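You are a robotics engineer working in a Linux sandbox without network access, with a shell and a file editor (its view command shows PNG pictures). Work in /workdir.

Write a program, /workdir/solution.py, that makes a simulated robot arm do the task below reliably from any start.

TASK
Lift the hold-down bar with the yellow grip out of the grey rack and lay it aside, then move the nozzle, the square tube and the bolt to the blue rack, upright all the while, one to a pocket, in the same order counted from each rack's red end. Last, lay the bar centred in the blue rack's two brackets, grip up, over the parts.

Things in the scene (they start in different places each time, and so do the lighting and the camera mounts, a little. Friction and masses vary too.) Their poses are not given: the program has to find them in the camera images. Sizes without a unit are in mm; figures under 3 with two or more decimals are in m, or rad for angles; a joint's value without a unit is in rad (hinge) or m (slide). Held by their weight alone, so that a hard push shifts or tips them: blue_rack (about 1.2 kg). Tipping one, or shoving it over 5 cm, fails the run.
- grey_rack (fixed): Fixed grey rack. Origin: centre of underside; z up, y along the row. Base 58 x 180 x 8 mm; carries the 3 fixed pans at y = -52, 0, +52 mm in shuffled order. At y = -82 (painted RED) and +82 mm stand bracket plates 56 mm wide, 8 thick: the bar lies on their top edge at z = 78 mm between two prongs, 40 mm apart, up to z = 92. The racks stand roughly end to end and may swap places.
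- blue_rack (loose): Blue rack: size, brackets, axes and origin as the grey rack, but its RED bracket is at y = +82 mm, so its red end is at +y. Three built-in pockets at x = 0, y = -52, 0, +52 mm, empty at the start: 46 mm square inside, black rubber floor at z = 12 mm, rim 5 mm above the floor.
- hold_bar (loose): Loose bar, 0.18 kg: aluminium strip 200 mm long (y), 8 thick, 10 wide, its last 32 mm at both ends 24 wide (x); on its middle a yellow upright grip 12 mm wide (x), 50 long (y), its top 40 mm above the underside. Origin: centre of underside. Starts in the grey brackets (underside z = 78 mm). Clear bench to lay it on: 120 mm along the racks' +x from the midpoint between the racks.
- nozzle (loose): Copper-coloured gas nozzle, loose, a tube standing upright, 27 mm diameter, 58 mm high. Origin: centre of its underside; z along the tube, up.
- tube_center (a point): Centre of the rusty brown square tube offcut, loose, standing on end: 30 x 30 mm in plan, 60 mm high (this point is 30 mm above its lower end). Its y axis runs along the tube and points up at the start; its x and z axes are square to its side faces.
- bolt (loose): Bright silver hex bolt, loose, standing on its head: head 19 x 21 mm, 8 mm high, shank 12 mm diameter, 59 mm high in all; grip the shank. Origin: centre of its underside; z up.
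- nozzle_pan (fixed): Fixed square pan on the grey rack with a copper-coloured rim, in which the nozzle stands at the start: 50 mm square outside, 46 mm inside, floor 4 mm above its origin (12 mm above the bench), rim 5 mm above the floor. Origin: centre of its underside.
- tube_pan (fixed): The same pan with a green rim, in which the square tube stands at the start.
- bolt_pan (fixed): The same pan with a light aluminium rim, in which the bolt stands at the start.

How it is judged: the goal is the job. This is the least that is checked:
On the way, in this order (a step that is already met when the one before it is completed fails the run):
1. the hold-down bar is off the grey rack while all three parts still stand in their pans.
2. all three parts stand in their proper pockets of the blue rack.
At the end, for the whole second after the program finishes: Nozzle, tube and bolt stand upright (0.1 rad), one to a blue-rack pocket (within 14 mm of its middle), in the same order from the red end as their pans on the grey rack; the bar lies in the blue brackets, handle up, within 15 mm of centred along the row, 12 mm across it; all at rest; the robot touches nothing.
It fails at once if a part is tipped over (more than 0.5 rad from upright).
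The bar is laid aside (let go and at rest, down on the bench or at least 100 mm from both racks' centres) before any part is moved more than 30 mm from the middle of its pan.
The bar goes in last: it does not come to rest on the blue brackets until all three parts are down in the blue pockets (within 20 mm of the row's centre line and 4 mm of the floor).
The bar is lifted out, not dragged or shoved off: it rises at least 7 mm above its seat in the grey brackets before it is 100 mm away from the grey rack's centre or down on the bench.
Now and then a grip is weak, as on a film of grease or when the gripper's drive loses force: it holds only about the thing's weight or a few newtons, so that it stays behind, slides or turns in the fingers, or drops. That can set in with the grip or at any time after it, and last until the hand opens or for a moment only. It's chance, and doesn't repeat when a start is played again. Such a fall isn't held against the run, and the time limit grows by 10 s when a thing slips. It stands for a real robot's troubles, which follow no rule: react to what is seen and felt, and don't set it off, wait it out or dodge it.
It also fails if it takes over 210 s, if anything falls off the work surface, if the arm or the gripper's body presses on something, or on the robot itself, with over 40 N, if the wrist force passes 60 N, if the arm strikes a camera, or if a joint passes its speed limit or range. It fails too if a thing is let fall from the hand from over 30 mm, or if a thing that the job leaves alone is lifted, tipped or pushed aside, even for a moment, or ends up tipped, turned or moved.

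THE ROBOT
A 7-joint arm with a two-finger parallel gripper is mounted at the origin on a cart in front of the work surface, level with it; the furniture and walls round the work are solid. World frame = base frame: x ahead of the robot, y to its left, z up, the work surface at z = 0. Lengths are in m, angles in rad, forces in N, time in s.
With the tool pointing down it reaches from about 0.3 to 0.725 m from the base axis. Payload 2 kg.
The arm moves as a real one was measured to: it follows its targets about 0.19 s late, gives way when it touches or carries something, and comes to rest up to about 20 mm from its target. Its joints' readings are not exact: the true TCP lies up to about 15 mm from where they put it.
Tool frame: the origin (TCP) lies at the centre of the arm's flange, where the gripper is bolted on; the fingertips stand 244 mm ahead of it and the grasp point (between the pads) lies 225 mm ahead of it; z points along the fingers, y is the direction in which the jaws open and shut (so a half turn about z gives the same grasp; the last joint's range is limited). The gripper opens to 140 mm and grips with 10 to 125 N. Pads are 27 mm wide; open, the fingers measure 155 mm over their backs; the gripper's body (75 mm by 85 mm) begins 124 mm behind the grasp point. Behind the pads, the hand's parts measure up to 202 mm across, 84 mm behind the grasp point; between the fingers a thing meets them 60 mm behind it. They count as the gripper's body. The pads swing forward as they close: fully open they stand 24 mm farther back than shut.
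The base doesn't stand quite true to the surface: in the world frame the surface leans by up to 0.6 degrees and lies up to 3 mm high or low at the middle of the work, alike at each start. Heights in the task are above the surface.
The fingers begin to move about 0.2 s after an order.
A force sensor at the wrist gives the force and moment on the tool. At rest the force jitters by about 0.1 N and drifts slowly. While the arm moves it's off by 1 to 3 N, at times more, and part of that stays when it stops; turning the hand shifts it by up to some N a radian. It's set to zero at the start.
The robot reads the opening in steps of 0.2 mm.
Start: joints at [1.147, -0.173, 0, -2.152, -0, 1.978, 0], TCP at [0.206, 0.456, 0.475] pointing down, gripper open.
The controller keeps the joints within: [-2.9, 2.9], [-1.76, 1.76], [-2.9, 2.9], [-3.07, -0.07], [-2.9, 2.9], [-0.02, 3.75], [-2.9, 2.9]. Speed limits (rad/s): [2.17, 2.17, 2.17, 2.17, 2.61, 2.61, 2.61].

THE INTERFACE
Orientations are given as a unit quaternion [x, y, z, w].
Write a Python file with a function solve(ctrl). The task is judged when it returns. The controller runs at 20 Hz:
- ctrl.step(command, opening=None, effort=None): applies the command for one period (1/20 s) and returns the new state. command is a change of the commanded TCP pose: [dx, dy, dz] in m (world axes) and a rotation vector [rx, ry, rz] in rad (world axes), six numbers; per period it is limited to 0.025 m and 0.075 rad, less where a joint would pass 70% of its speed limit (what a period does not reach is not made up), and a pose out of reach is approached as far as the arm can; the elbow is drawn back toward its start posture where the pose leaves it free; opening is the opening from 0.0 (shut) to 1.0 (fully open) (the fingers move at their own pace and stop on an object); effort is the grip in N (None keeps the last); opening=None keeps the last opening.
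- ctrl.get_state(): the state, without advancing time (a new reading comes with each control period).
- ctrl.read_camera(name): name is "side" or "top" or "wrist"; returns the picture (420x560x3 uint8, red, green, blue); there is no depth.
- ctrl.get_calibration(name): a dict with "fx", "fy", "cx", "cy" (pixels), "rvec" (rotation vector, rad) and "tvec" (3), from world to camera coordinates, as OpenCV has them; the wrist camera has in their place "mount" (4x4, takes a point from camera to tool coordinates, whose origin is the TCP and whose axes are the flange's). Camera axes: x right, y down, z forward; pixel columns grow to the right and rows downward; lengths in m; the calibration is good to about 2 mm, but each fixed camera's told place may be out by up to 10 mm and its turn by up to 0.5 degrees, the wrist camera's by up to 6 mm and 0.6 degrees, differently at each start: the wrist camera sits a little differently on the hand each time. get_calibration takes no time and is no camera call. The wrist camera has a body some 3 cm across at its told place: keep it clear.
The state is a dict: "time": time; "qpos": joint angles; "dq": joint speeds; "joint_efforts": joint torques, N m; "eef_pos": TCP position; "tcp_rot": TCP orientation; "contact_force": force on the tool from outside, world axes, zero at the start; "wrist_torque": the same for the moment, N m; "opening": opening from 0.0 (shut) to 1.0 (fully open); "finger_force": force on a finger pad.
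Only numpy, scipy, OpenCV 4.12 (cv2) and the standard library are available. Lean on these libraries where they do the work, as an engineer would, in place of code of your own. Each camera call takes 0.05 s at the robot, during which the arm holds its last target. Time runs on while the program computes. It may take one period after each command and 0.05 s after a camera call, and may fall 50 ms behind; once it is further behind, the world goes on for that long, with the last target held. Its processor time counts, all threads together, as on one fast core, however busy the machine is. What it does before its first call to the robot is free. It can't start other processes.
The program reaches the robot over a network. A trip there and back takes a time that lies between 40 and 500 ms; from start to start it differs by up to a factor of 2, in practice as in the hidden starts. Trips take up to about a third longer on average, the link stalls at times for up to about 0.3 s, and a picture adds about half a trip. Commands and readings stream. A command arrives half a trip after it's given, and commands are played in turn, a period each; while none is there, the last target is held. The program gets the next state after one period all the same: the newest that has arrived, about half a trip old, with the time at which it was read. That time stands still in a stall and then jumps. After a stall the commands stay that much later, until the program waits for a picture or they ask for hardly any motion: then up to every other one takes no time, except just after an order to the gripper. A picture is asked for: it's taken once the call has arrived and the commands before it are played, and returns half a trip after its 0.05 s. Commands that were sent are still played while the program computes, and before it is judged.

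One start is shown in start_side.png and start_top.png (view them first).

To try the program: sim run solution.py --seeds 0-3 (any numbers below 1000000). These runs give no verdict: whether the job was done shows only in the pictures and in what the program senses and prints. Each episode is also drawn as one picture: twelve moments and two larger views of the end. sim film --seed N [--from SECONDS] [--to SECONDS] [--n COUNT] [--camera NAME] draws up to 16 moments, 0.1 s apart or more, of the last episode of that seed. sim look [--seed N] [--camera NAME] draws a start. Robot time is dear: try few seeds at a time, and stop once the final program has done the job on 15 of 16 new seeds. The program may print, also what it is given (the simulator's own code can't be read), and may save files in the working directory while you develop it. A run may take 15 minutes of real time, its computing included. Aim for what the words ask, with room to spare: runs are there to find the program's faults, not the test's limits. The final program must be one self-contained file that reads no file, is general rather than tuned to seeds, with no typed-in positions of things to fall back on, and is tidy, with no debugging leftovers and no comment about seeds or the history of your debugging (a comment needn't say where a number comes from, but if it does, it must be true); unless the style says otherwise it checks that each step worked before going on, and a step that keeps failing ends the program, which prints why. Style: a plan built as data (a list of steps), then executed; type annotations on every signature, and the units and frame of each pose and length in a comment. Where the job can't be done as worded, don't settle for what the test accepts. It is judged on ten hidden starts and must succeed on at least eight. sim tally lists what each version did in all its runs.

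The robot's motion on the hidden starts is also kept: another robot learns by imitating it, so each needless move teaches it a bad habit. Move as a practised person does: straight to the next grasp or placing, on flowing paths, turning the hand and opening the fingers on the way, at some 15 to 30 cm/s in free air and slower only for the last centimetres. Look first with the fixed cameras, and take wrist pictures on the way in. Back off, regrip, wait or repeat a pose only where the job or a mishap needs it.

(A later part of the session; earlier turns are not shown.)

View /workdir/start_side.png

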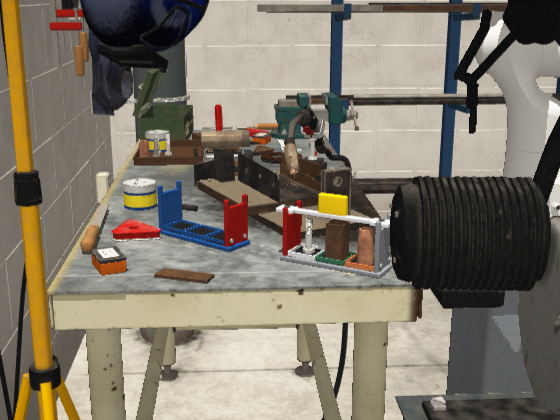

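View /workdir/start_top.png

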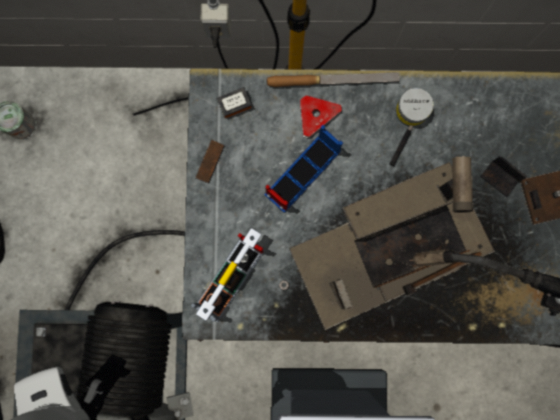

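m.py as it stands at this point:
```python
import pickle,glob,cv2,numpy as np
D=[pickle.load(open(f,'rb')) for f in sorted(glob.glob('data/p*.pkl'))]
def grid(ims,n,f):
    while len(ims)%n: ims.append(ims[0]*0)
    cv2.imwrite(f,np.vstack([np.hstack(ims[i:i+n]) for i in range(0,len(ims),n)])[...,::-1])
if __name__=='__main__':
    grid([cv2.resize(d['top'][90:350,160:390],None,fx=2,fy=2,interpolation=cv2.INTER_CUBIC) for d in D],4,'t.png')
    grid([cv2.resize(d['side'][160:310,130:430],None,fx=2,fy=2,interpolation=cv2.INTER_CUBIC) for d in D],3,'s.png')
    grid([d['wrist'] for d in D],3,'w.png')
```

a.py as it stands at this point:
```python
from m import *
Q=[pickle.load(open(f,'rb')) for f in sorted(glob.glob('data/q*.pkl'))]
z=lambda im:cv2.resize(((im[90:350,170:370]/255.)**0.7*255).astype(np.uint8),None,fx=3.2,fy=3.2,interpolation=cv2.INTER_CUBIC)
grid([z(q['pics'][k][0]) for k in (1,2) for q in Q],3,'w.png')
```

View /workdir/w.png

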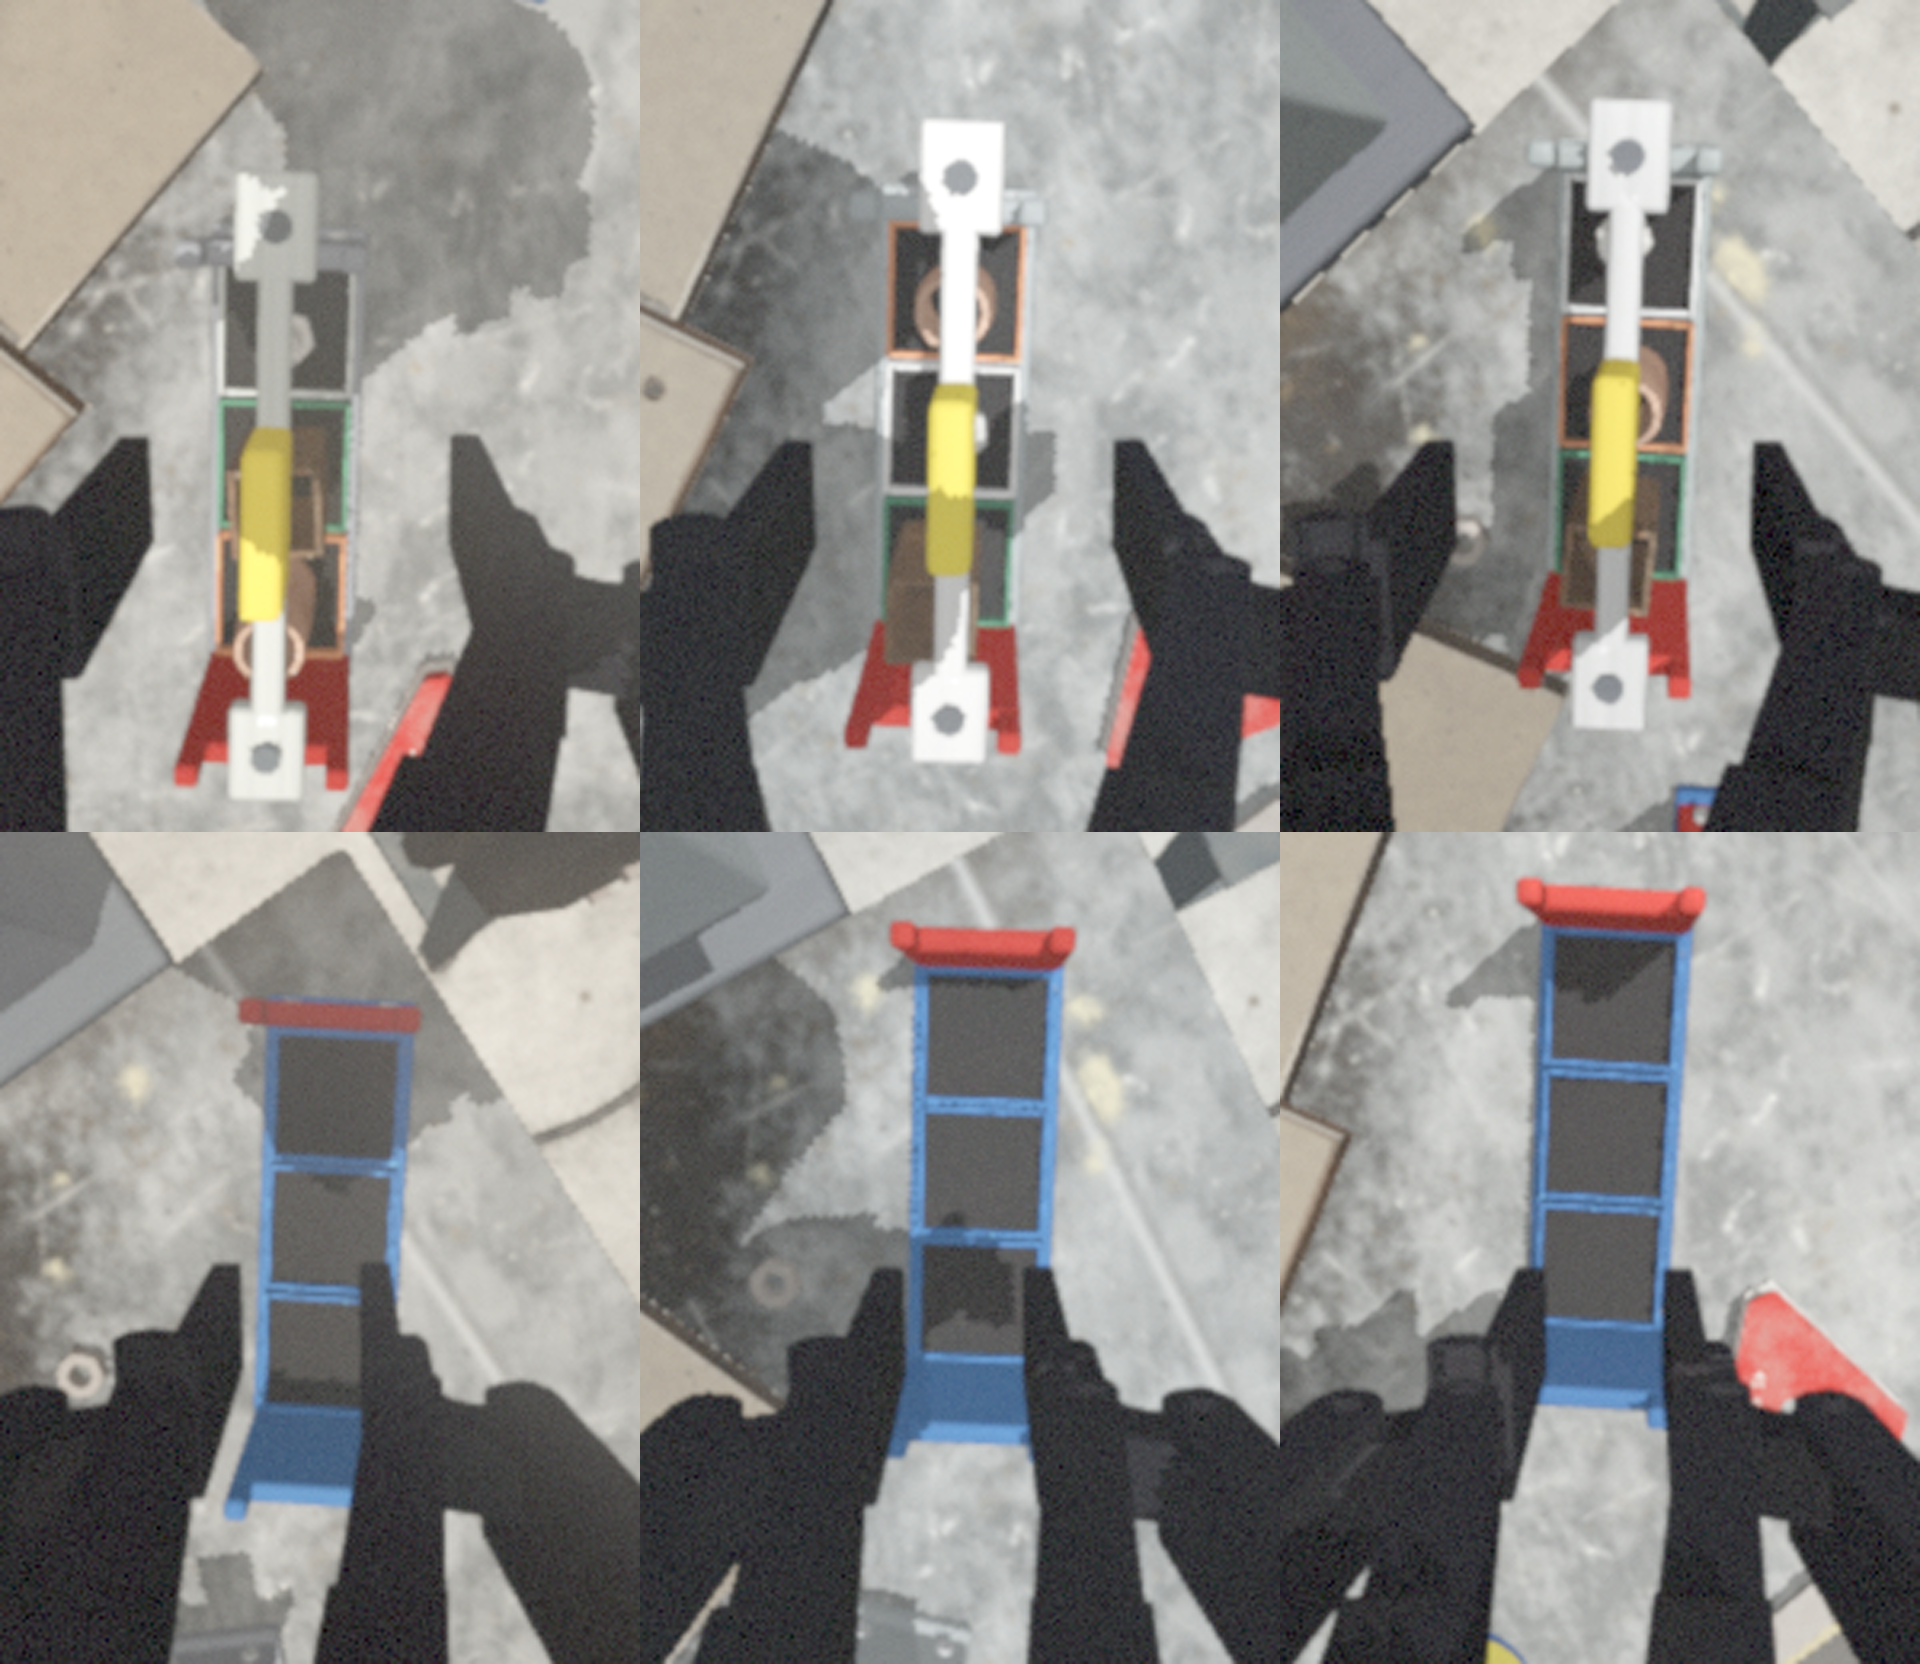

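```bash
cd /workdir; mkdir -p src; cat > src/1_head.py <<'E'
"""Move three parts from the grey rack to the blue rack, and the hold-down bar after them.

The top camera finds both racks. On the way in to each grasp and placing, the outlines of a
model of the rack and of the thing are fitted to a wrist picture. The wrist camera's mount is
measured from the finger pads in its own picture.

Lengths are in m, angles in rad, forces in N and times in s, unless a comment says mm or px.
"World" is the robot's base frame as its joint readings give it. A pose is a 4x4 matrix that
takes points from a thing's own frame to the frame named. A hand goal is (x, y, z, yaw): the
grasp point in the world and the heading of the tool's x axis, fingers pointing down.
"""
from __future__ import annotations

import itertools
from collections import deque
from dataclasses import dataclass
from typing import Any, Callable, NamedTuple, Sequence

import cv2
import numpy as np
from scipy.optimize import least_squares
from scipy.spatial.transform import Rotation

Array = np.ndarray
MM = 1e-3


class Failure(Exception):
    """The job cannot go on."""


class Mishap(Exception):
    """One attempt at a step went wrong; the step can be tried again."""


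# ---------------------------------------------------------------- geometry

def make_pose(shift: Sequence[float], turn: Sequence[float] = (0.0, 0.0, 0.0)) -> Array:
    """The pose with the given translation (m) and rotation vector (rad)."""
    pose = np.eye(4)
    pose[:3, :3] = cv2.Rodrigues(np.array(turn, float))[0]
    pose[:3, 3] = shift
    return pose


def apply(pose: Array, points: Array) -> Array:
    return points @ pose[:3, :3].T + pose[:3, 3]


def heading(pose: Array) -> float:
    """The angle of the pose's x axis about the outer frame's z axis (rad)."""
    return float(np.arctan2(pose[1, 0], pose[0, 0]))


def wrap(angle: float, period: float) -> float:
    return (angle + period / 2) % period - period / 2


class Solid(NamedTuple):
    """A convex piece of a model, in one colour."""
    corners: Array  # N x 3, m, in the model's frame
    paint: str


def box(x: Sequence[float], y: Sequence[float], z: Sequence[float], paint: str) -> Solid:
    """A box between the given bounds (mm)."""
    return Solid(np.array(list(itertools.product(x, y, z)), float) * MM, paint)


def turned(profile: Sequence[tuple[float, float]], paint: str) -> Solid:
    """A body of revolution about z through the given (radius, height) pairs (mm)."""
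    angles = np.linspace(0, 2 * np.pi, 20, endpoint=False)
    rings = [(r * np.cos(a), r * np.sin(a), z) for r, z in profile for a in angles]
    return Solid(np.array(rings) * MM, paint)


def placed(model: Sequence[Solid], pose: Array) -> list[Solid]:
    return [Solid(apply(pose, solid.corners), solid.paint) for solid in model]


# ---------------------------------------------------------------- the things

PAINTS = {  # typical red, green, blue; "unknown" marks what a picture is not read for
    "bench": (125, 125, 125), "unknown": (125, 125, 125), "grey": (130, 130, 130),
    "rubber": (45, 45, 45), "black": (15, 15, 15), "silver": (220, 220, 220),
    "blue": (35, 85, 170), "red": (180, 30, 30), "yellow": (220, 195, 35),
    "green": (40, 120, 70), "orange": (195, 110, 60), "copper": (175, 115, 85),
    "rust": (85, 58, 38),
}

# Rack frame (m): origin at the centre of the underside, z up, y along the row.
SLOT_Y = (-52 * MM, 0.0, 52 * MM)
FLOOR_Z = 12 * MM
SEAT_Z = 78 * MM
PRONG_Z = 92 * MM


@dataclass(frozen=True, eq=False)
class Thing:
    """Something to be moved. Its frame: origin at the centre of its underside, z up."""
    name: str
    model: tuple[Solid, ...]
    width: float         # m, between the jaws
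    grasp_z: float       # m, height of the grasp point in the thing's frame
    symmetry: float      # rad, the turn about z that gives the same grasp; 0 if round
    rim: str = ""        # paint of the pan in which it starts


NOZZLE = Thing("nozzle", (turned([(13.5, 0), (13.5, 38), (11, 58)], "copper"),),
               27 * MM, 33 * MM, 0.0, "orange")
TUBE = Thing("tube", (box((-15, 15), (-15, 15), (0, 60), "rust"),),
             30 * MM, 33 * MM, np.pi / 2, "green")
BOLT = Thing("bolt", (turned([(10, 0), (10, 8)], "silver"), turned([(6, 8), (6, 59)], "silver")),
             12 * MM, 35 * MM, 0.0, "silver")
BAR = Thing("bar", (box((-5, 5), (-68, 68), (0, 8), "silver"),
                    box((-12, 12), (-100, -68), (0, 8), "silver"),
                    box((-12, 12), (68, 100), (0, 8), "silver"),
                    box((-6, 6), (-25, 25), (8, 40), "yellow")),
            12 * MM, 31 * MM, np.pi)
PARTS = (NOZZLE, TUBE, BOLT)


def rack_model(paint: str, red_end: int, rims: Sequence[str]) -> list[Solid]:
    """A rack with its red bracket at the sign of y given, and rims listed from -y to +y."""
    model = [box((-29, 29), (-90, 90), (0, 8), paint)]
    for end in (-1, 1):
        colour, span = "red" if end == red_end else paint, (78 * end, 86 * end)
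        model.append(box((-28, 28), span, (8, 78), colour))
        model += [box((20 * side, 28 * side), span, (78, 92), colour) for side in (-1, 1)]
    for y, rim in zip(np.array(SLOT_Y) / MM, rims):
        model.append(box((-25, 25), (y - 25, y + 25), (8, 11), rim))
        model.append(box((-23, 23), (y - 23, y + 23), (11.9, 12), "rubber"))
        for side in (-1, 1):
            model.append(box((23 * side, 25 * side), (y - 25, y + 25), (12, 17), rim))
            model.append(box((-25, 25), (y + 23 * side, y + 25 * side), (12, 17), rim))
    return model


# Tool frame (m): origin at the flange, z along the fingers, y across the jaws.
GRASP_POINT = np.array([0.0, 0.0, 225 * MM])
FULL_OPENING = 140 * MM


def pad_model(gap: float) -> list[Solid]:
    """The finger pads in the tool frame, `gap` (m) apart. They swing on 100 mm links."""
    half = gap / MM / 2
    tip = 144 + np.sqrt(100 ** 2 - (half - 5) ** 2)
    return [box((-13.5, 13.5), (half * side, (half + 7.5) * side), (tip - 65, tip), "black")
            for side in (-1, 1)]


def linkage_model(gap: float) -> list[Solid]:
    """Generous bounds of the hand behind the pads, in the tool frame."""
    half = gap / MM / 2
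    tip = pad_model(gap)[0].corners[:, 2].max() / MM
    model = [box((-40, 40), (-70, 70), (80, 100), "unknown")]
    for side in (-1, 1):
        model.append(box((-16, 16), ((half + 4) * side, (half + 45) * side),
                         (tip - 75, tip - 36), "unknown"))
        knuckle = box((-21, 21), (4 * side, 80 * side), (90, 95), "unknown")
        joint = box((-21, 21), ((half - 1) * side, (half + 50) * side),
                    (tip - 70, tip - 62), "unknown")
        model.append(Solid(np.vstack([knuckle.corners, joint.corners]), "unknown"))
    return model


E
cat > src/2_vision.py <<'E'
# ---------------------------------------------------------------- vision

def contrast(inner: str, outer: str) -> Array:
    """The unit colour step expected from `outer` to `inner`; zero if none can be relied on.

    Hue is preferred to brightness, which shadows change.
    """
    step = np.subtract(PAINTS[inner], PAINTS[outer]).astype(float)
    hue = step - step.mean()
    if "unknown" in (inner, outer) or (outer == "black" and inner != "silver"):
        return np.zeros(3)
    if np.linalg.norm(hue) > 20:
        return hue / np.linalg.norm(hue)
    return np.sign(step) / 4 if abs(step.mean()) > 60 else np.zeros(3)


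PAINT_INDEX = {paint: index for index, paint in enumerate(PAINTS)}
CONTRASTS = np.array([[contrast(a, b) for b in PAINTS] for a in PAINTS], np.float32)


class Outline(NamedTuple):
    """Points on the visible colour edges of a model."""
    points: Array   # N x 3, m, in the model's frame
    normals: Array  # N x 2, unit vectors in the picture, pointing out of the solid
    steps: Array    # N x 3, the colour step expected from outside to inside


class Fit(NamedTuple):
    pose: Array     # of the model, in the view's frame
    quality: float  # the share of the model's visible outline that the picture confirms


class View:
    """A picture, the pose of its camera, and the solids (same frame) that screen it."""

    ZOOM = 3          # cells per px when working out what hides what
    MIN_SLOPE = 2.0   # colour levels per px that count as an edge

    def __init__(self, image: Array, lens: dict[str, Any], camera: Array,
                 screen: Sequence[Solid] = ()) -> None:
        self.image = cv2.GaussianBlur(image.astype(np.float32), (0, 0), 0.6)
        self.focal = np.array([lens["fx"], lens["fy"]])    # px
        self.centre = np.array([lens["cx"], lens["cy"]])   # px
        self.camera = camera
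        self.to_camera = np.linalg.inv(camera)
        self.screen = list(screen)

    def project(self, points: Array) -> Array:
        local = apply(self.to_camera, points)
        return local[..., :2] / local[..., 2:] * self.focal + self.centre

    def on_plane(self, pixels: Array, height: float) -> Array:
        """Where the rays through `pixels` meet the level plane at `height` (m)."""
        rays = np.c_[(pixels - self.centre) / self.focal, np.ones(len(pixels))]
        rays = rays @ self.camera[:3, :3].T
        eye = self.camera[:3, 3]
        return eye + rays * ((height - eye[2]) / rays[:, 2:])

    def outline(self, model: Sequence[Solid], pose: Array, around: Sequence[Solid]) -> Outline:
        """Sample the model's outline wherever `around` and the screen leave it in sight."""
        solids = placed(model, pose) + list(around)
        order = sorted(range(len(solids)), key=lambda i: self._depth_rank(solids[i]))
        order += range(len(solids), len(solids) + len(self.screen))
        solids += self.screen
        owner = np.zeros(np.array(self.image.shape[:2]) * self.ZOOM, np.uint8)
        points, normals, owners = [], [], []
        for i in order:
            pixels = self.project(solids[i].corners)
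            hull = cv2.convexHull(pixels.astype(np.float32), returnPoints=False).ravel()
            cv2.fillConvexPoly(owner, self._cells(pixels[hull]), i + 1)
            if i < len(model):
                run = np.r_[hull, hull[0]]
                sides = np.diff(pixels[run], axis=0)
                lengths = np.hypot(*sides.T) + 1e-9
                ends = np.r_[0, np.cumsum(lengths)]
                along = np.arange(1.0, ends[-1], 2.0)
                side = np.searchsorted(ends, along) - 1
                share = ((along - ends[side]) / lengths[side])[:, None]
                corners = model[i].corners[run]
                points.append(corners[side] * (1 - share) + corners[side + 1] * share)
                normals.append((sides / lengths[:, None])[side] @ [[0, -1], [1, 0]])
                owners.append(np.full(len(side), i + 1))
        points, normals, owners = map(np.concatenate, (points, normals, owners))
        pixels = self.project(apply(pose, points))
        paints = np.array([PAINT_INDEX["bench"]] + [PAINT_INDEX[s.paint] for s in solids])
        limit = np.array(owner.shape[::-1]) - 1
        inner, outer, beyond = (
            owner[tuple(np.clip(self._cells(pixels + reach * normals), 0, limit).T[::-1])]
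            for reach in (-0.6, 0.8, 2.0))
        steps = CONTRASTS[paints[inner], paints[outer]]
        keep = ((inner == owners) & steps.any(axis=1) & (paints[beyond] != PAINT_INDEX["unknown"])
                & np.all((pixels > 4) & (pixels < limit / self.ZOOM - 4), axis=1))
        return Outline(points[keep], normals[keep], steps[keep])

    def _cells(self, pixels: Array) -> Array:
        return np.round(pixels * self.ZOOM).astype(np.int32)

    def _depth_rank(self, solid: Solid) -> tuple[int, float]:
        """Painting order for a camera above: by level, and upright neighbours far to near."""
        low, high = solid.corners.min(axis=0), solid.corners.max(axis=0)
        if high[2] - low[2] < 45 * MM:
            return int(high[2] > self.ground + 60 * MM) * 2, high[2]
        if low[2] > self.ground + 60 * MM:
            return 2, high[2]
        return 1, -float(np.hypot(*((low + high) / 2 - self.camera[:3, 3])[:2]))

    ground = 0.0

    def slopes(self, pixels: Array, outline: Outline, reach: Array) -> Array:
        """The expected colour step per px, found at each distance `reach` (px) along the normals.

        `pixels` is ... x N x 2; the result is ... x N x (len(reach) - 1), between the distances.
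        """
        spots = (pixels[..., None, :] + outline.normals[:, None] * reach[:, None])
        flat = spots.reshape(-1, len(outline.points) * len(reach), 2).astype(np.float32)
        colours = cv2.remap(self.image, flat, None, cv2.INTER_LINEAR,
                            borderMode=cv2.BORDER_REPLICATE).reshape(*spots.shape[:-1], 3)
        levels = np.einsum("...nrc,nc->...nr", colours, outline.steps)
        return -np.diff(levels) / np.diff(reach)

    def search(self, model: Sequence[Solid], pose: Array, around: Sequence[Solid],
               span: float, stride: float, turns: Sequence[float] = (0.0,)) -> Fit:
        """Try the model at shifts of up to `span` (m) in its own x and y, and at `turns` (rad)."""
        grid = np.arange(-span, span + stride / 2, stride)
        shifts = np.array(list(itertools.product(grid, grid, [0.0]))) @ pose[:3, :3].T
        best = Fit(pose, -1.0)
        for turn in turns:
            start = pose @ make_pose((0, 0, 0), (0, 0, turn))
            outline = self.outline(model, start, around)
            if len(outline.points) < 8:
                continue
            outline = Outline(*(field[::1 + len(field) // 160] for field in outline))
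            pixels = self.project(apply(start, outline.points) + shifts[:, None])
            slopes = self.slopes(pixels, outline, np.array([-1.5, 1.5]))
            scores = np.tanh(slopes / (3 * self.MIN_SLOPE)).mean(axis=(1, 2))
            if scores.max() > best.quality:
                best = Fit(make_pose(shifts[scores.argmax()]) @ start, float(scores.max()))
        return best

    def refine(self, model: Sequence[Solid], pose: Array, around: Sequence[Solid],
               spread: Sequence[float], prior: Array | None = None,
               reaches: Sequence[float] = (4.0, 2.5, 1.5)) -> Fit:
        """Fit the model's outline to the picture's edges, sought within `reaches` (px).

        `spread` is how far the pose may be expected to lie from `prior` (by default `pose`):
        x, y, z (m) and a rotation vector (rad) in the model's frame; 0 holds a value fixed.
        """
        spread = np.array(spread, float)
        free = spread > 0
        prior = pose if prior is None else prior
        offset = np.linalg.inv(prior) @ pose
        guess = np.r_[offset[:3, 3], cv2.Rodrigues(offset[:3, :3])[0].ravel()][free] / spread[free]

        def posed(values: Array) -> Array:
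            change = np.zeros(6)
            change[free] = values * spread[free]
            return prior @ make_pose(change[:3], change[3:])

        quality = 0.0
        for reach in reaches:
            outline = self.outline(model, posed(guess), around)
            if len(outline.points) < 8:
                return Fit(posed(guess), 0.0)
            pixels = self.project(apply(posed(guess), outline.points))
            distances = np.arange(-reach - 0.5, reach + 0.6, 0.5)
            slopes = self.slopes(pixels, outline, distances)
            middles = distances[:-1] + 0.25
            peak = (slopes * np.exp(-0.5 * (middles / reach) ** 2))[:, 1:-1].argmax(axis=1) + 1
            before, top, after = (slopes[np.arange(len(peak)), peak + k] for k in (-1, 0, 1))
            found = top > self.MIN_SLOPE
            fine = np.clip((after - before) / np.maximum(2 * top - before - after, 1e-3), -2, 2)
            edges = np.sum(pixels * outline.normals, axis=1) + middles[peak] + fine / 4

            def misses(values: Array) -> Array:
                seen = self.project(apply(posed(values), outline.points))
                return np.sum(seen * outline.normals, axis=1) - edges

            def residuals(values: Array) -> Array:
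                miss = misses(values)[found] / (0.3 * reach)
                return np.r_[0.6 * np.sign(miss) * np.sqrt(np.log1p(miss ** 2)), values]

            guess = least_squares(residuals, guess, max_nfev=8, xtol=1e-3, diff_step=None).x
            quality = float(np.mean(found & (np.abs(misses(guess)) < 1.2)))
        return Fit(posed(guess), quality)


def blobs(view: View, hue: int, height: float) -> list[Array]:
    """Level poses (world), y along their length, of the largest patches of an OpenCV hue."""
    hsv = cv2.cvtColor(view.image.astype(np.uint8), cv2.COLOR_RGB2HSV)
    mask = cv2.inRange(hsv, (hue - 10, 110, 50), (hue + 10, 255, 255))
    count, labels, stats, _ = cv2.connectedComponentsWithStats(mask)
    poses = []
    for label in sorted(range(1, count), key=lambda k: -stats[k, cv2.CC_STAT_AREA])[:8]:
        if stats[label, cv2.CC_STAT_AREA] >= 25:
            points = view.on_plane(np.argwhere(labels == label)[:, ::-1], height)[:, :2]
            across = np.linalg.eigh(np.cov(points.T))[1][:, 0]
            poses.append(make_pose((*points.mean(axis=0), 0), (0, 0, np.arctan2(*across[::-1]))))
    return poses


def find_rack(view: View, model: Sequence[Solid], hue: int, height: float) -> Fit:
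    """The rack's pose (world) in a fixed camera's picture, from a patch at `height` (m) on it."""
    fits = [view.search(model, pose, (), 12 * MM, 3 * MM, (0.0, np.pi))
            for pose in blobs(view, hue, height) if 0.25 < np.hypot(*pose[:2, 3]) < 0.8]
    if not fits:
        return Fit(np.eye(4), 0.0)
    pose = max(fits, key=lambda fit: fit.quality).pose
    pose = view.search(model, pose, (), 6 * MM, 2 * MM, np.linspace(-0.12, 0.12, 5)).pose
    return view.refine(model, pose, (), (0.01, 0.01, 0, 0, 0, 0.1), reaches=(2.5, 1.5))


def measure_mount(image: Array, lens: dict[str, Any], gap: float) -> Fit:
    """The wrist camera's pose in the tool frame, from the pads, `gap` (m) apart, in its picture."""
    view = View(image, lens, np.eye(4))
    told = np.array(lens["mount"])
    pads, linkage = (placed(model(gap), np.linalg.inv(told)) for model in (pad_model, linkage_model))
    view.screen = linkage
    pose = view.search(pads, np.eye(4), (), 9 * MM, 1.5 * MM).pose
    fit = view.refine(pads, pose, (), (3 * MM,) * 3 + (0.005,) * 3, np.eye(4))
    return Fit(told @ np.linalg.inv(fit.pose), fit.quality)


E
cat src/1_head.py src/2_vision.py > vis.py
cat > a.py <<'E'
from m import *
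from vis import *
import time
np.set_printoptions(precision=1,suppress=True,linewidth=200)
def draw(view,items,crop,f=3):
    x0,y0,x1,y1=crop
    im=cv2.resize(((np.clip(view.image[y0:y1,x0:x1],0,255)/255.)**0.7*255).astype(np.uint8),None,fx=f,fy=f,interpolation=cv2.INTER_CUBIC)
    for m,p,ar in items:
        o=view.outline(m,p,ar)
        for u in view.project(apply(p,o.points)): cv2.circle(im,tuple(((u-[x0,y0]+.5)*f).astype(int)),1,(0,255,0),-1)
    return im
if __name__=='__main__':
  BL=rack_model('blue',1,['blue']*3); GR=rack_model('grey',-1,['grey']*3)+placed(BAR.model,make_pose((0,0,SEAT_Z)))
  ims=[]
  for d in D:
    c=d['top_cal']; v=View(d['top'],c,np.linalg.inv(make_pose(c['tvec'],c['rvec'])))
    t=time.process_time(); b=find_rack(v,BL,110,0.025); g=find_rack(v,GR,27,0.11)
    print(b.pose[:2,3]*1e3,np.degrees(heading(b.pose)).round(1),round(b.quality,2),g.pose[:2,3]*1e3,np.degrees(heading(g.pose)).round(1),round(g.quality,2),round(time.process_time()-t,2))
    ims.append(draw(v,[(BL,b.pose,()),(GR,g.pose,())],(170,100,370,350),2))
  grid(ims,4,'t.png')
  Q=[pickle.load(open(f,'rb')) for f in sorted(glob.glob('data/q*.pkl'))]
  ims=[]
  for q in Q:
    for im,s,_ in q['pics'][:3]:
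        t=time.process_time();gap=s['opening']*.14; f=measure_mount(im,q['wrist_cal'],gap); e=np.linalg.inv(q['wrist_cal']['mount'])
        print(gap,(apply(f.pose@e,np.array([0,0,.235]))-[0,0,.235])*1e3,cv2.Rodrigues((f.pose@e)[:3,:3])[0].ravel()*1e3,f.quality,time.process_time()-t)
        v=View(im,q['wrist_cal'],f.pose,linkage_model(gap)); ims.append(draw(v,[(pad_model(gap),np.eye(4),())],(100,200,440,400),2))
  grid(ims,3,'w.png')
E
python3 a.py
```

View /workdir/w.png

View /workdir/t.png

```text
[414.  284.9] 52.9 0.99 [615.8  99.9] 64.4 0.84 0.1
[427.8 243.3] -119.5 0.62 [646.8  70.1] 48.2 0.71 0.09
[662.9  90.5] -135.1 0.58 [416.1 247.8] 46.1 0.93 0.09
[399.1 230.6] -131.3 0.76 [614.2  79.2] 57.3 0.79 0.08
[644.1  73.5] -133.7 0.52 [435.  255.7] 45.9 0.9 0.11
[435.  266.6] 46.4 0.93 [611.1  83.3] 50.6 0.81 0.08
[659.6  93.4] 52.7 0.97 [421.2 241.2] 52.3 0.98 0.09
[428.6 269.8] 61.8 0.99 [630.3 108.8] 48.4 0.81 0.1
[653.6  79.8] 52.4 0.98 [411.1 270.2] 61.2 0.75 0.1
[451.2 246.8] 65.0 0.8 [656.9 114.1] 62.2 0.67 0.1
[652.   65.5] -120.4 0.51 [442.7 242.2] 47.3 0.82 0.12
[618.  99.] 46.8 0.57 [390.1 251.3] 43.5 0.8 0.1
0.139992 [-3.1 -3.9  2.1] [ 3.  -1.4  1.9] 0.9473684210526315 0.017247799999999813
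0.069996 [-2.9 -4.   2.5] [ 1.6 -1.4 -0.9] 1.0 0.014713159999999892
0.028044000000000003 [-2.7 -4.1  1.7] [ 2.4 -1.6 -0.1] 1.0 0.0132221699999997
0.139992 [-3.9  1.5  3.2] [ 0.9 -1.3  4.1] 1.0 0.015306960000000203
0.069996 [-3.4  1.5  3.5] [ 0.  -1.9  1.6] 1.0 0.014481819999999868
0.028044000000000003 [-3.6  1.2  1.4] [-0.3 -2.   0.9] 1.0 0.01366725000000013
0.139992 [-4.7  1.3  0.3] [-2.3 -1.  -4.5] 1.0 0.017505049999999578
0.069996 [-4.1  1.5  1.2] [-0.  -1.8 -0.5] 0.9787234042553191 0.01517506000000024
0.028044000000000003 [-4.1  1.4  1.4] [-1.2 -2.4 -2.4] 1.0 0.013881560000000182
```

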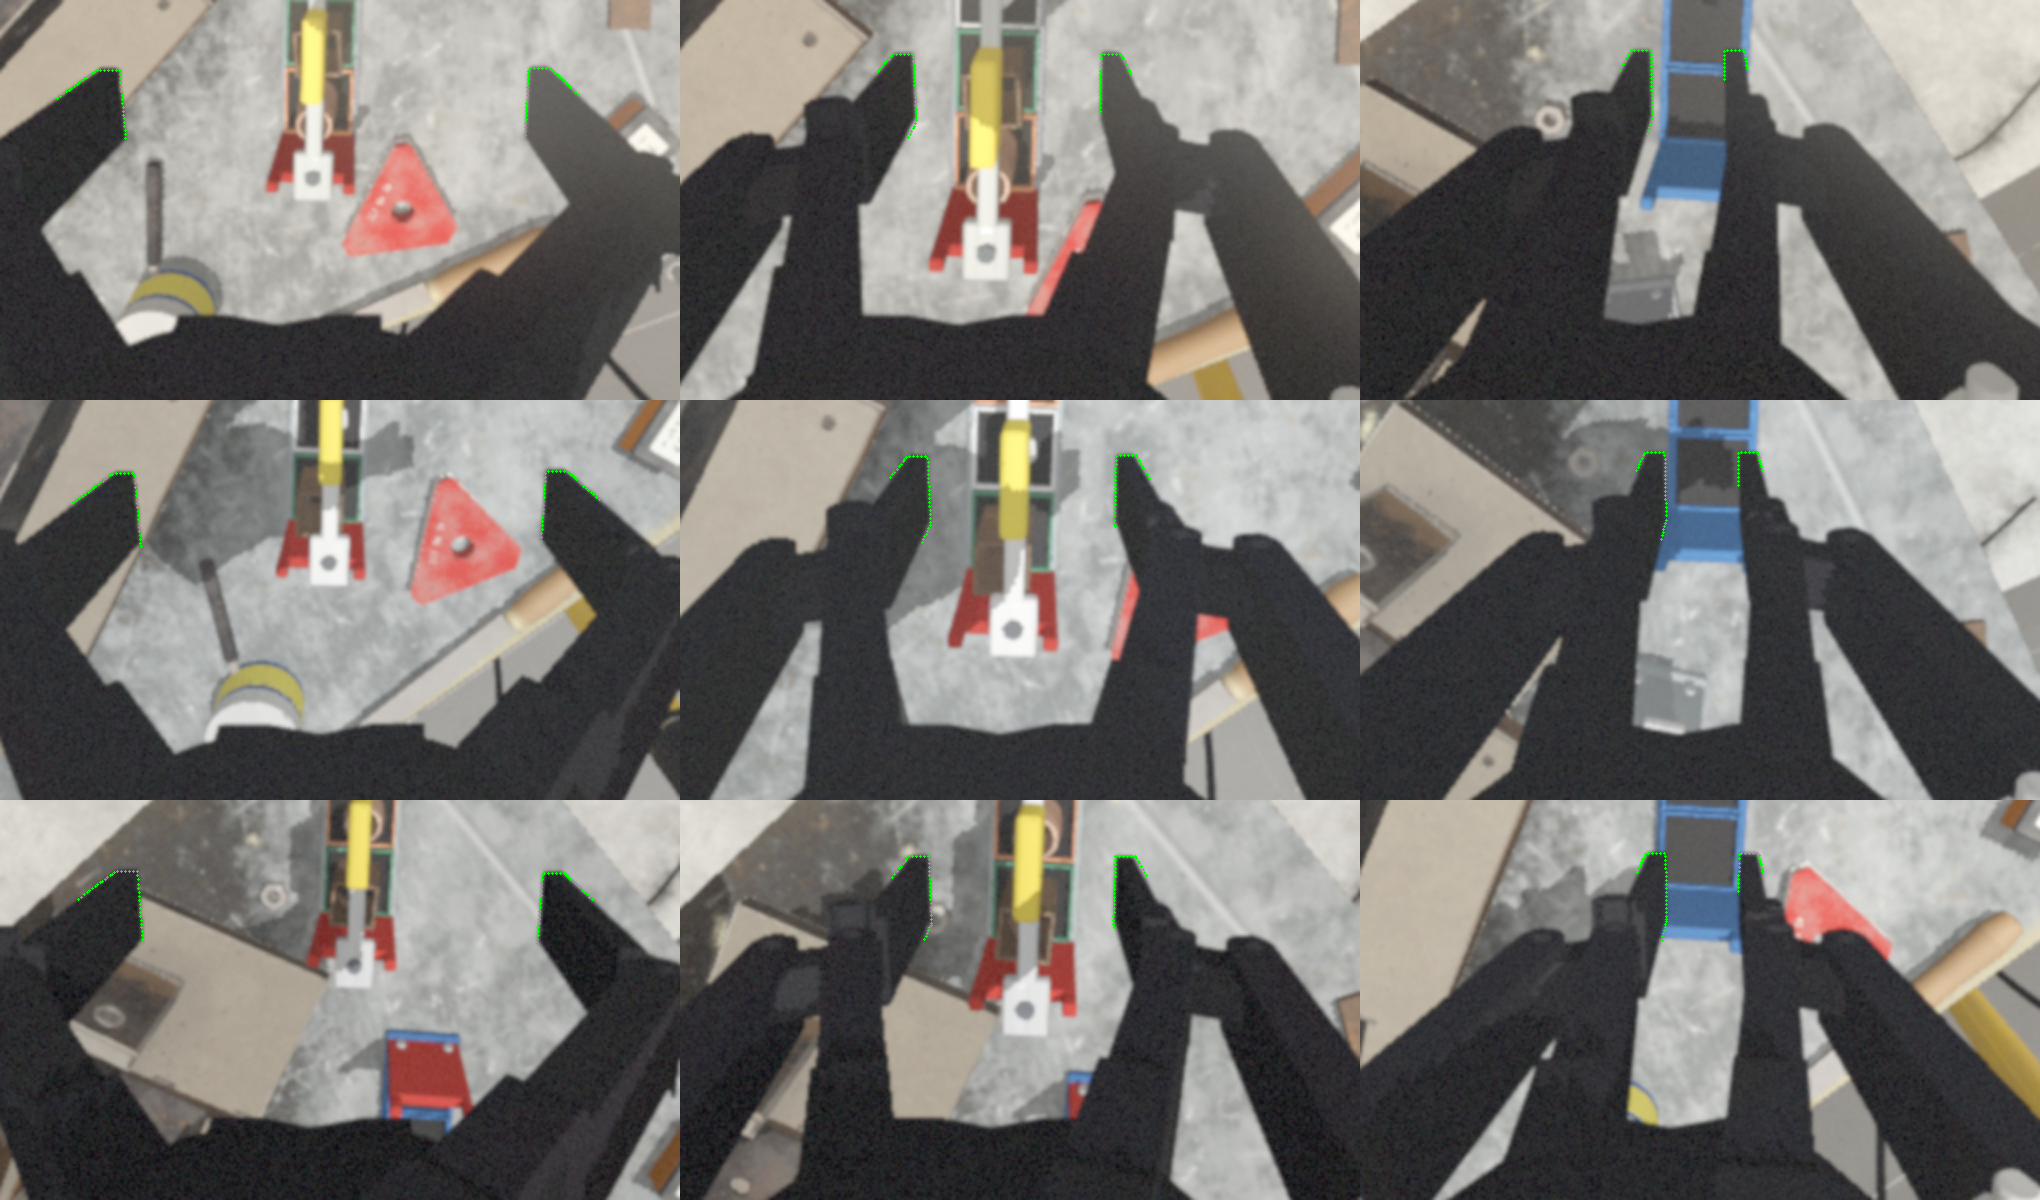

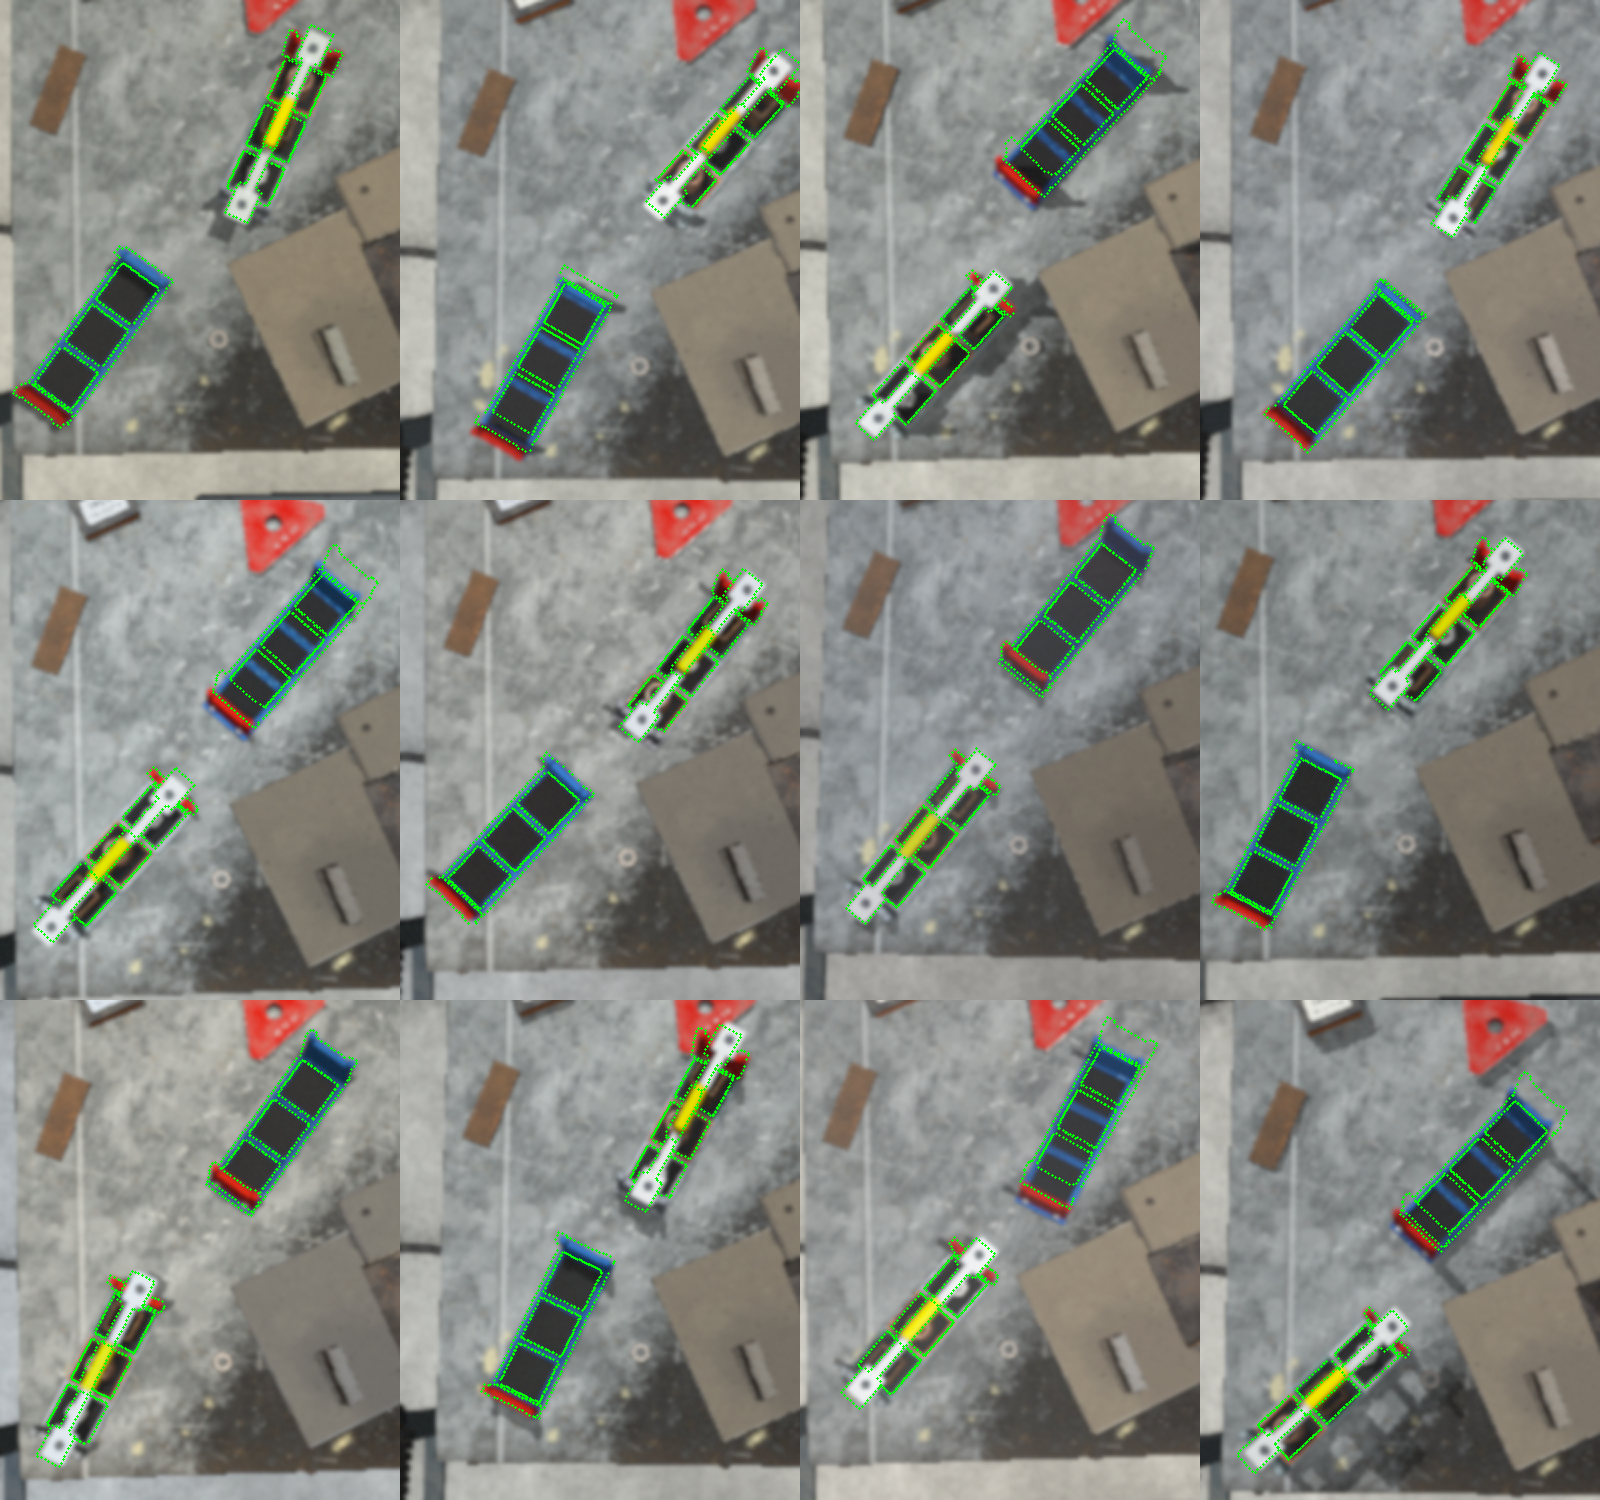

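```bash
cd /workdir; python3 - <<'E'
s=open('src/2_vision.py').read()
a=s.index('        if high[2] - low[2] < 45 * MM:'); b=s.index('    def slopes(')
s=s[:a]+'''        if high[2] - low[2] > 45 * MM and low[2] < 60 * MM:
            return 1, -float(np.hypot(*((low + high) / 2 - self.camera[:3, 3])[:2]))
        return (2 if high[2] > 60 * MM else 0), high[2]

    def colour(self, points: Array) -> Array:
        """The mean red, green and blue at which the points appear."""
        pixels = self.project(points).astype(np.float32)[None]
        return cv2.remap(self.image, pixels, None, cv2.INTER_LINEAR)[0].mean(axis=0)

'''+s[b:]
a=s.index('def find_rack('); b=s.index('def measure_mount')
s=s[:a]+'''def find_rack(view: View, model: Sequence[Solid], hue: int, height: float, red_end: int) -> Fit:
    """The rack's pose (world) in the top picture, from a patch of `hue` at `height` (m) on it."""
    fits = [view.search(model, pose, (), 27 * MM, 3 * MM, (0.0, np.pi))
            for pose in blobs(view, hue, height) if 0.25 < np.hypot(*pose[:2, 3]) < 0.8]
    if not fits:
        return Fit(np.eye(4), 0.0)
    pose = max(fits, key=lambda fit: fit.quality).pose
    prongs = np.array([(x, 82 * red_end, z) for x in (-24, -20, 20, 24) for z in (78, 85)]) * MM
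    pose = max((pose, pose @ make_pose((0, 0, 0), (0, 0, np.pi))),
               key=lambda p: view.colour(apply(p, prongs)) @ contrast("red", "grey"))
    pose = view.search(model, pose, (), 8 * MM, 2 * MM, np.linspace(-0.12, 0.12, 5)).pose
    return view.refine(model, pose, (), (0.01, 0.01, 0, 0, 0, 0.1), reaches=(2.5, 1.5))


def read_order(view: View, rack: Array) -> tuple[tuple[Thing, ...], float]:
    """The parts in the grey rack from -y to +y, by their pans' rims, and the lead in colour
    levels of that order over the next best."""
    sides = np.array([(x, y, 16) for x in (-24, 24) for y in range(-18, 19, 3)]) * MM
    colours = [view.colour(apply(rack, sides + (0, y, 0))) for y in SLOT_Y]
    scores = {order: sum(colour @ contrast(part.rim, "grey") for colour, part in zip(colours, order)
                         if part.rim != "silver")
              for order in itertools.permutations(PARTS)}
    best, second = sorted(scores, key=scores.get, reverse=True)[:2]
    return best, float(scores[best] - scores[second])


'''+s[b:]
open('src/2_vision.py','w').write(s)
s=open('a.py').read()
s=s.replace('110,0.025','110,0.025,1').replace('27,0.11)','27,0.11,-1); o,l=read_order(v,g.pose); print([p.name for p in o],round(l),end=" ")')
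s=s[:s.index("  Q=[")]
open('a.py','w').write(s)
E
cat src/1_head.py src/2_vision.py > vis.py; python3 a.py
```

```text
['nozzle', 'tube', 'bolt'] 13 [414.  284.9] 52.9 0.99 [617.1  99.5] 64.1 0.84 0.17
['tube', 'bolt', 'nozzle'] 10 [419.3 249. ] 60.7 0.84 [646.8  70.1] 48.2 0.71 0.15
['tube', 'nozzle', 'bolt'] 9 [648.7 103.1] 44.9 0.95 [416.1 247.8] 46.1 0.93 0.16
['nozzle', 'bolt', 'tube'] 13 [400.5 232.1] 48.7 0.9 [614.2  79.2] 57.3 0.79 0.12
['bolt', 'nozzle', 'tube'] 9 [631.6  86.6] 46.3 0.82 [432.6 256.4] 46.6 0.68 0.21
['tube', 'bolt', 'nozzle'] 15 [435.  266.6] 46.4 0.93 [611.1  83.3] 50.6 0.81 0.14
['tube', 'nozzle', 'bolt'] 12 [659.6  93.4] 52.7 0.97 [421.2 241.2] 52.3 0.98 0.16
['nozzle', 'bolt', 'tube'] 7 [428.6 269.8] 61.8 0.99 [630.3 108.8] 48.4 0.81 0.17
['tube', 'nozzle', 'bolt'] 13 [653.6  79.8] 52.4 0.98 [411.1 270.2] 61.2 0.75 0.18
['tube', 'nozzle', 'bolt'] 9 [451.2 246.8] 65.0 0.8 [656.9 114.1] 62.2 0.67 0.18
['bolt', 'nozzle', 'tube'] 10 [635.1  76.4] 63.0 0.94 [442.7 242.2] 47.3 0.82 0.21
['bolt', 'tube', 'nozzle'] 11 [604.2 110.5] 46.8 0.92 [390.1 251.3] 43.5 0.8 0.18
```

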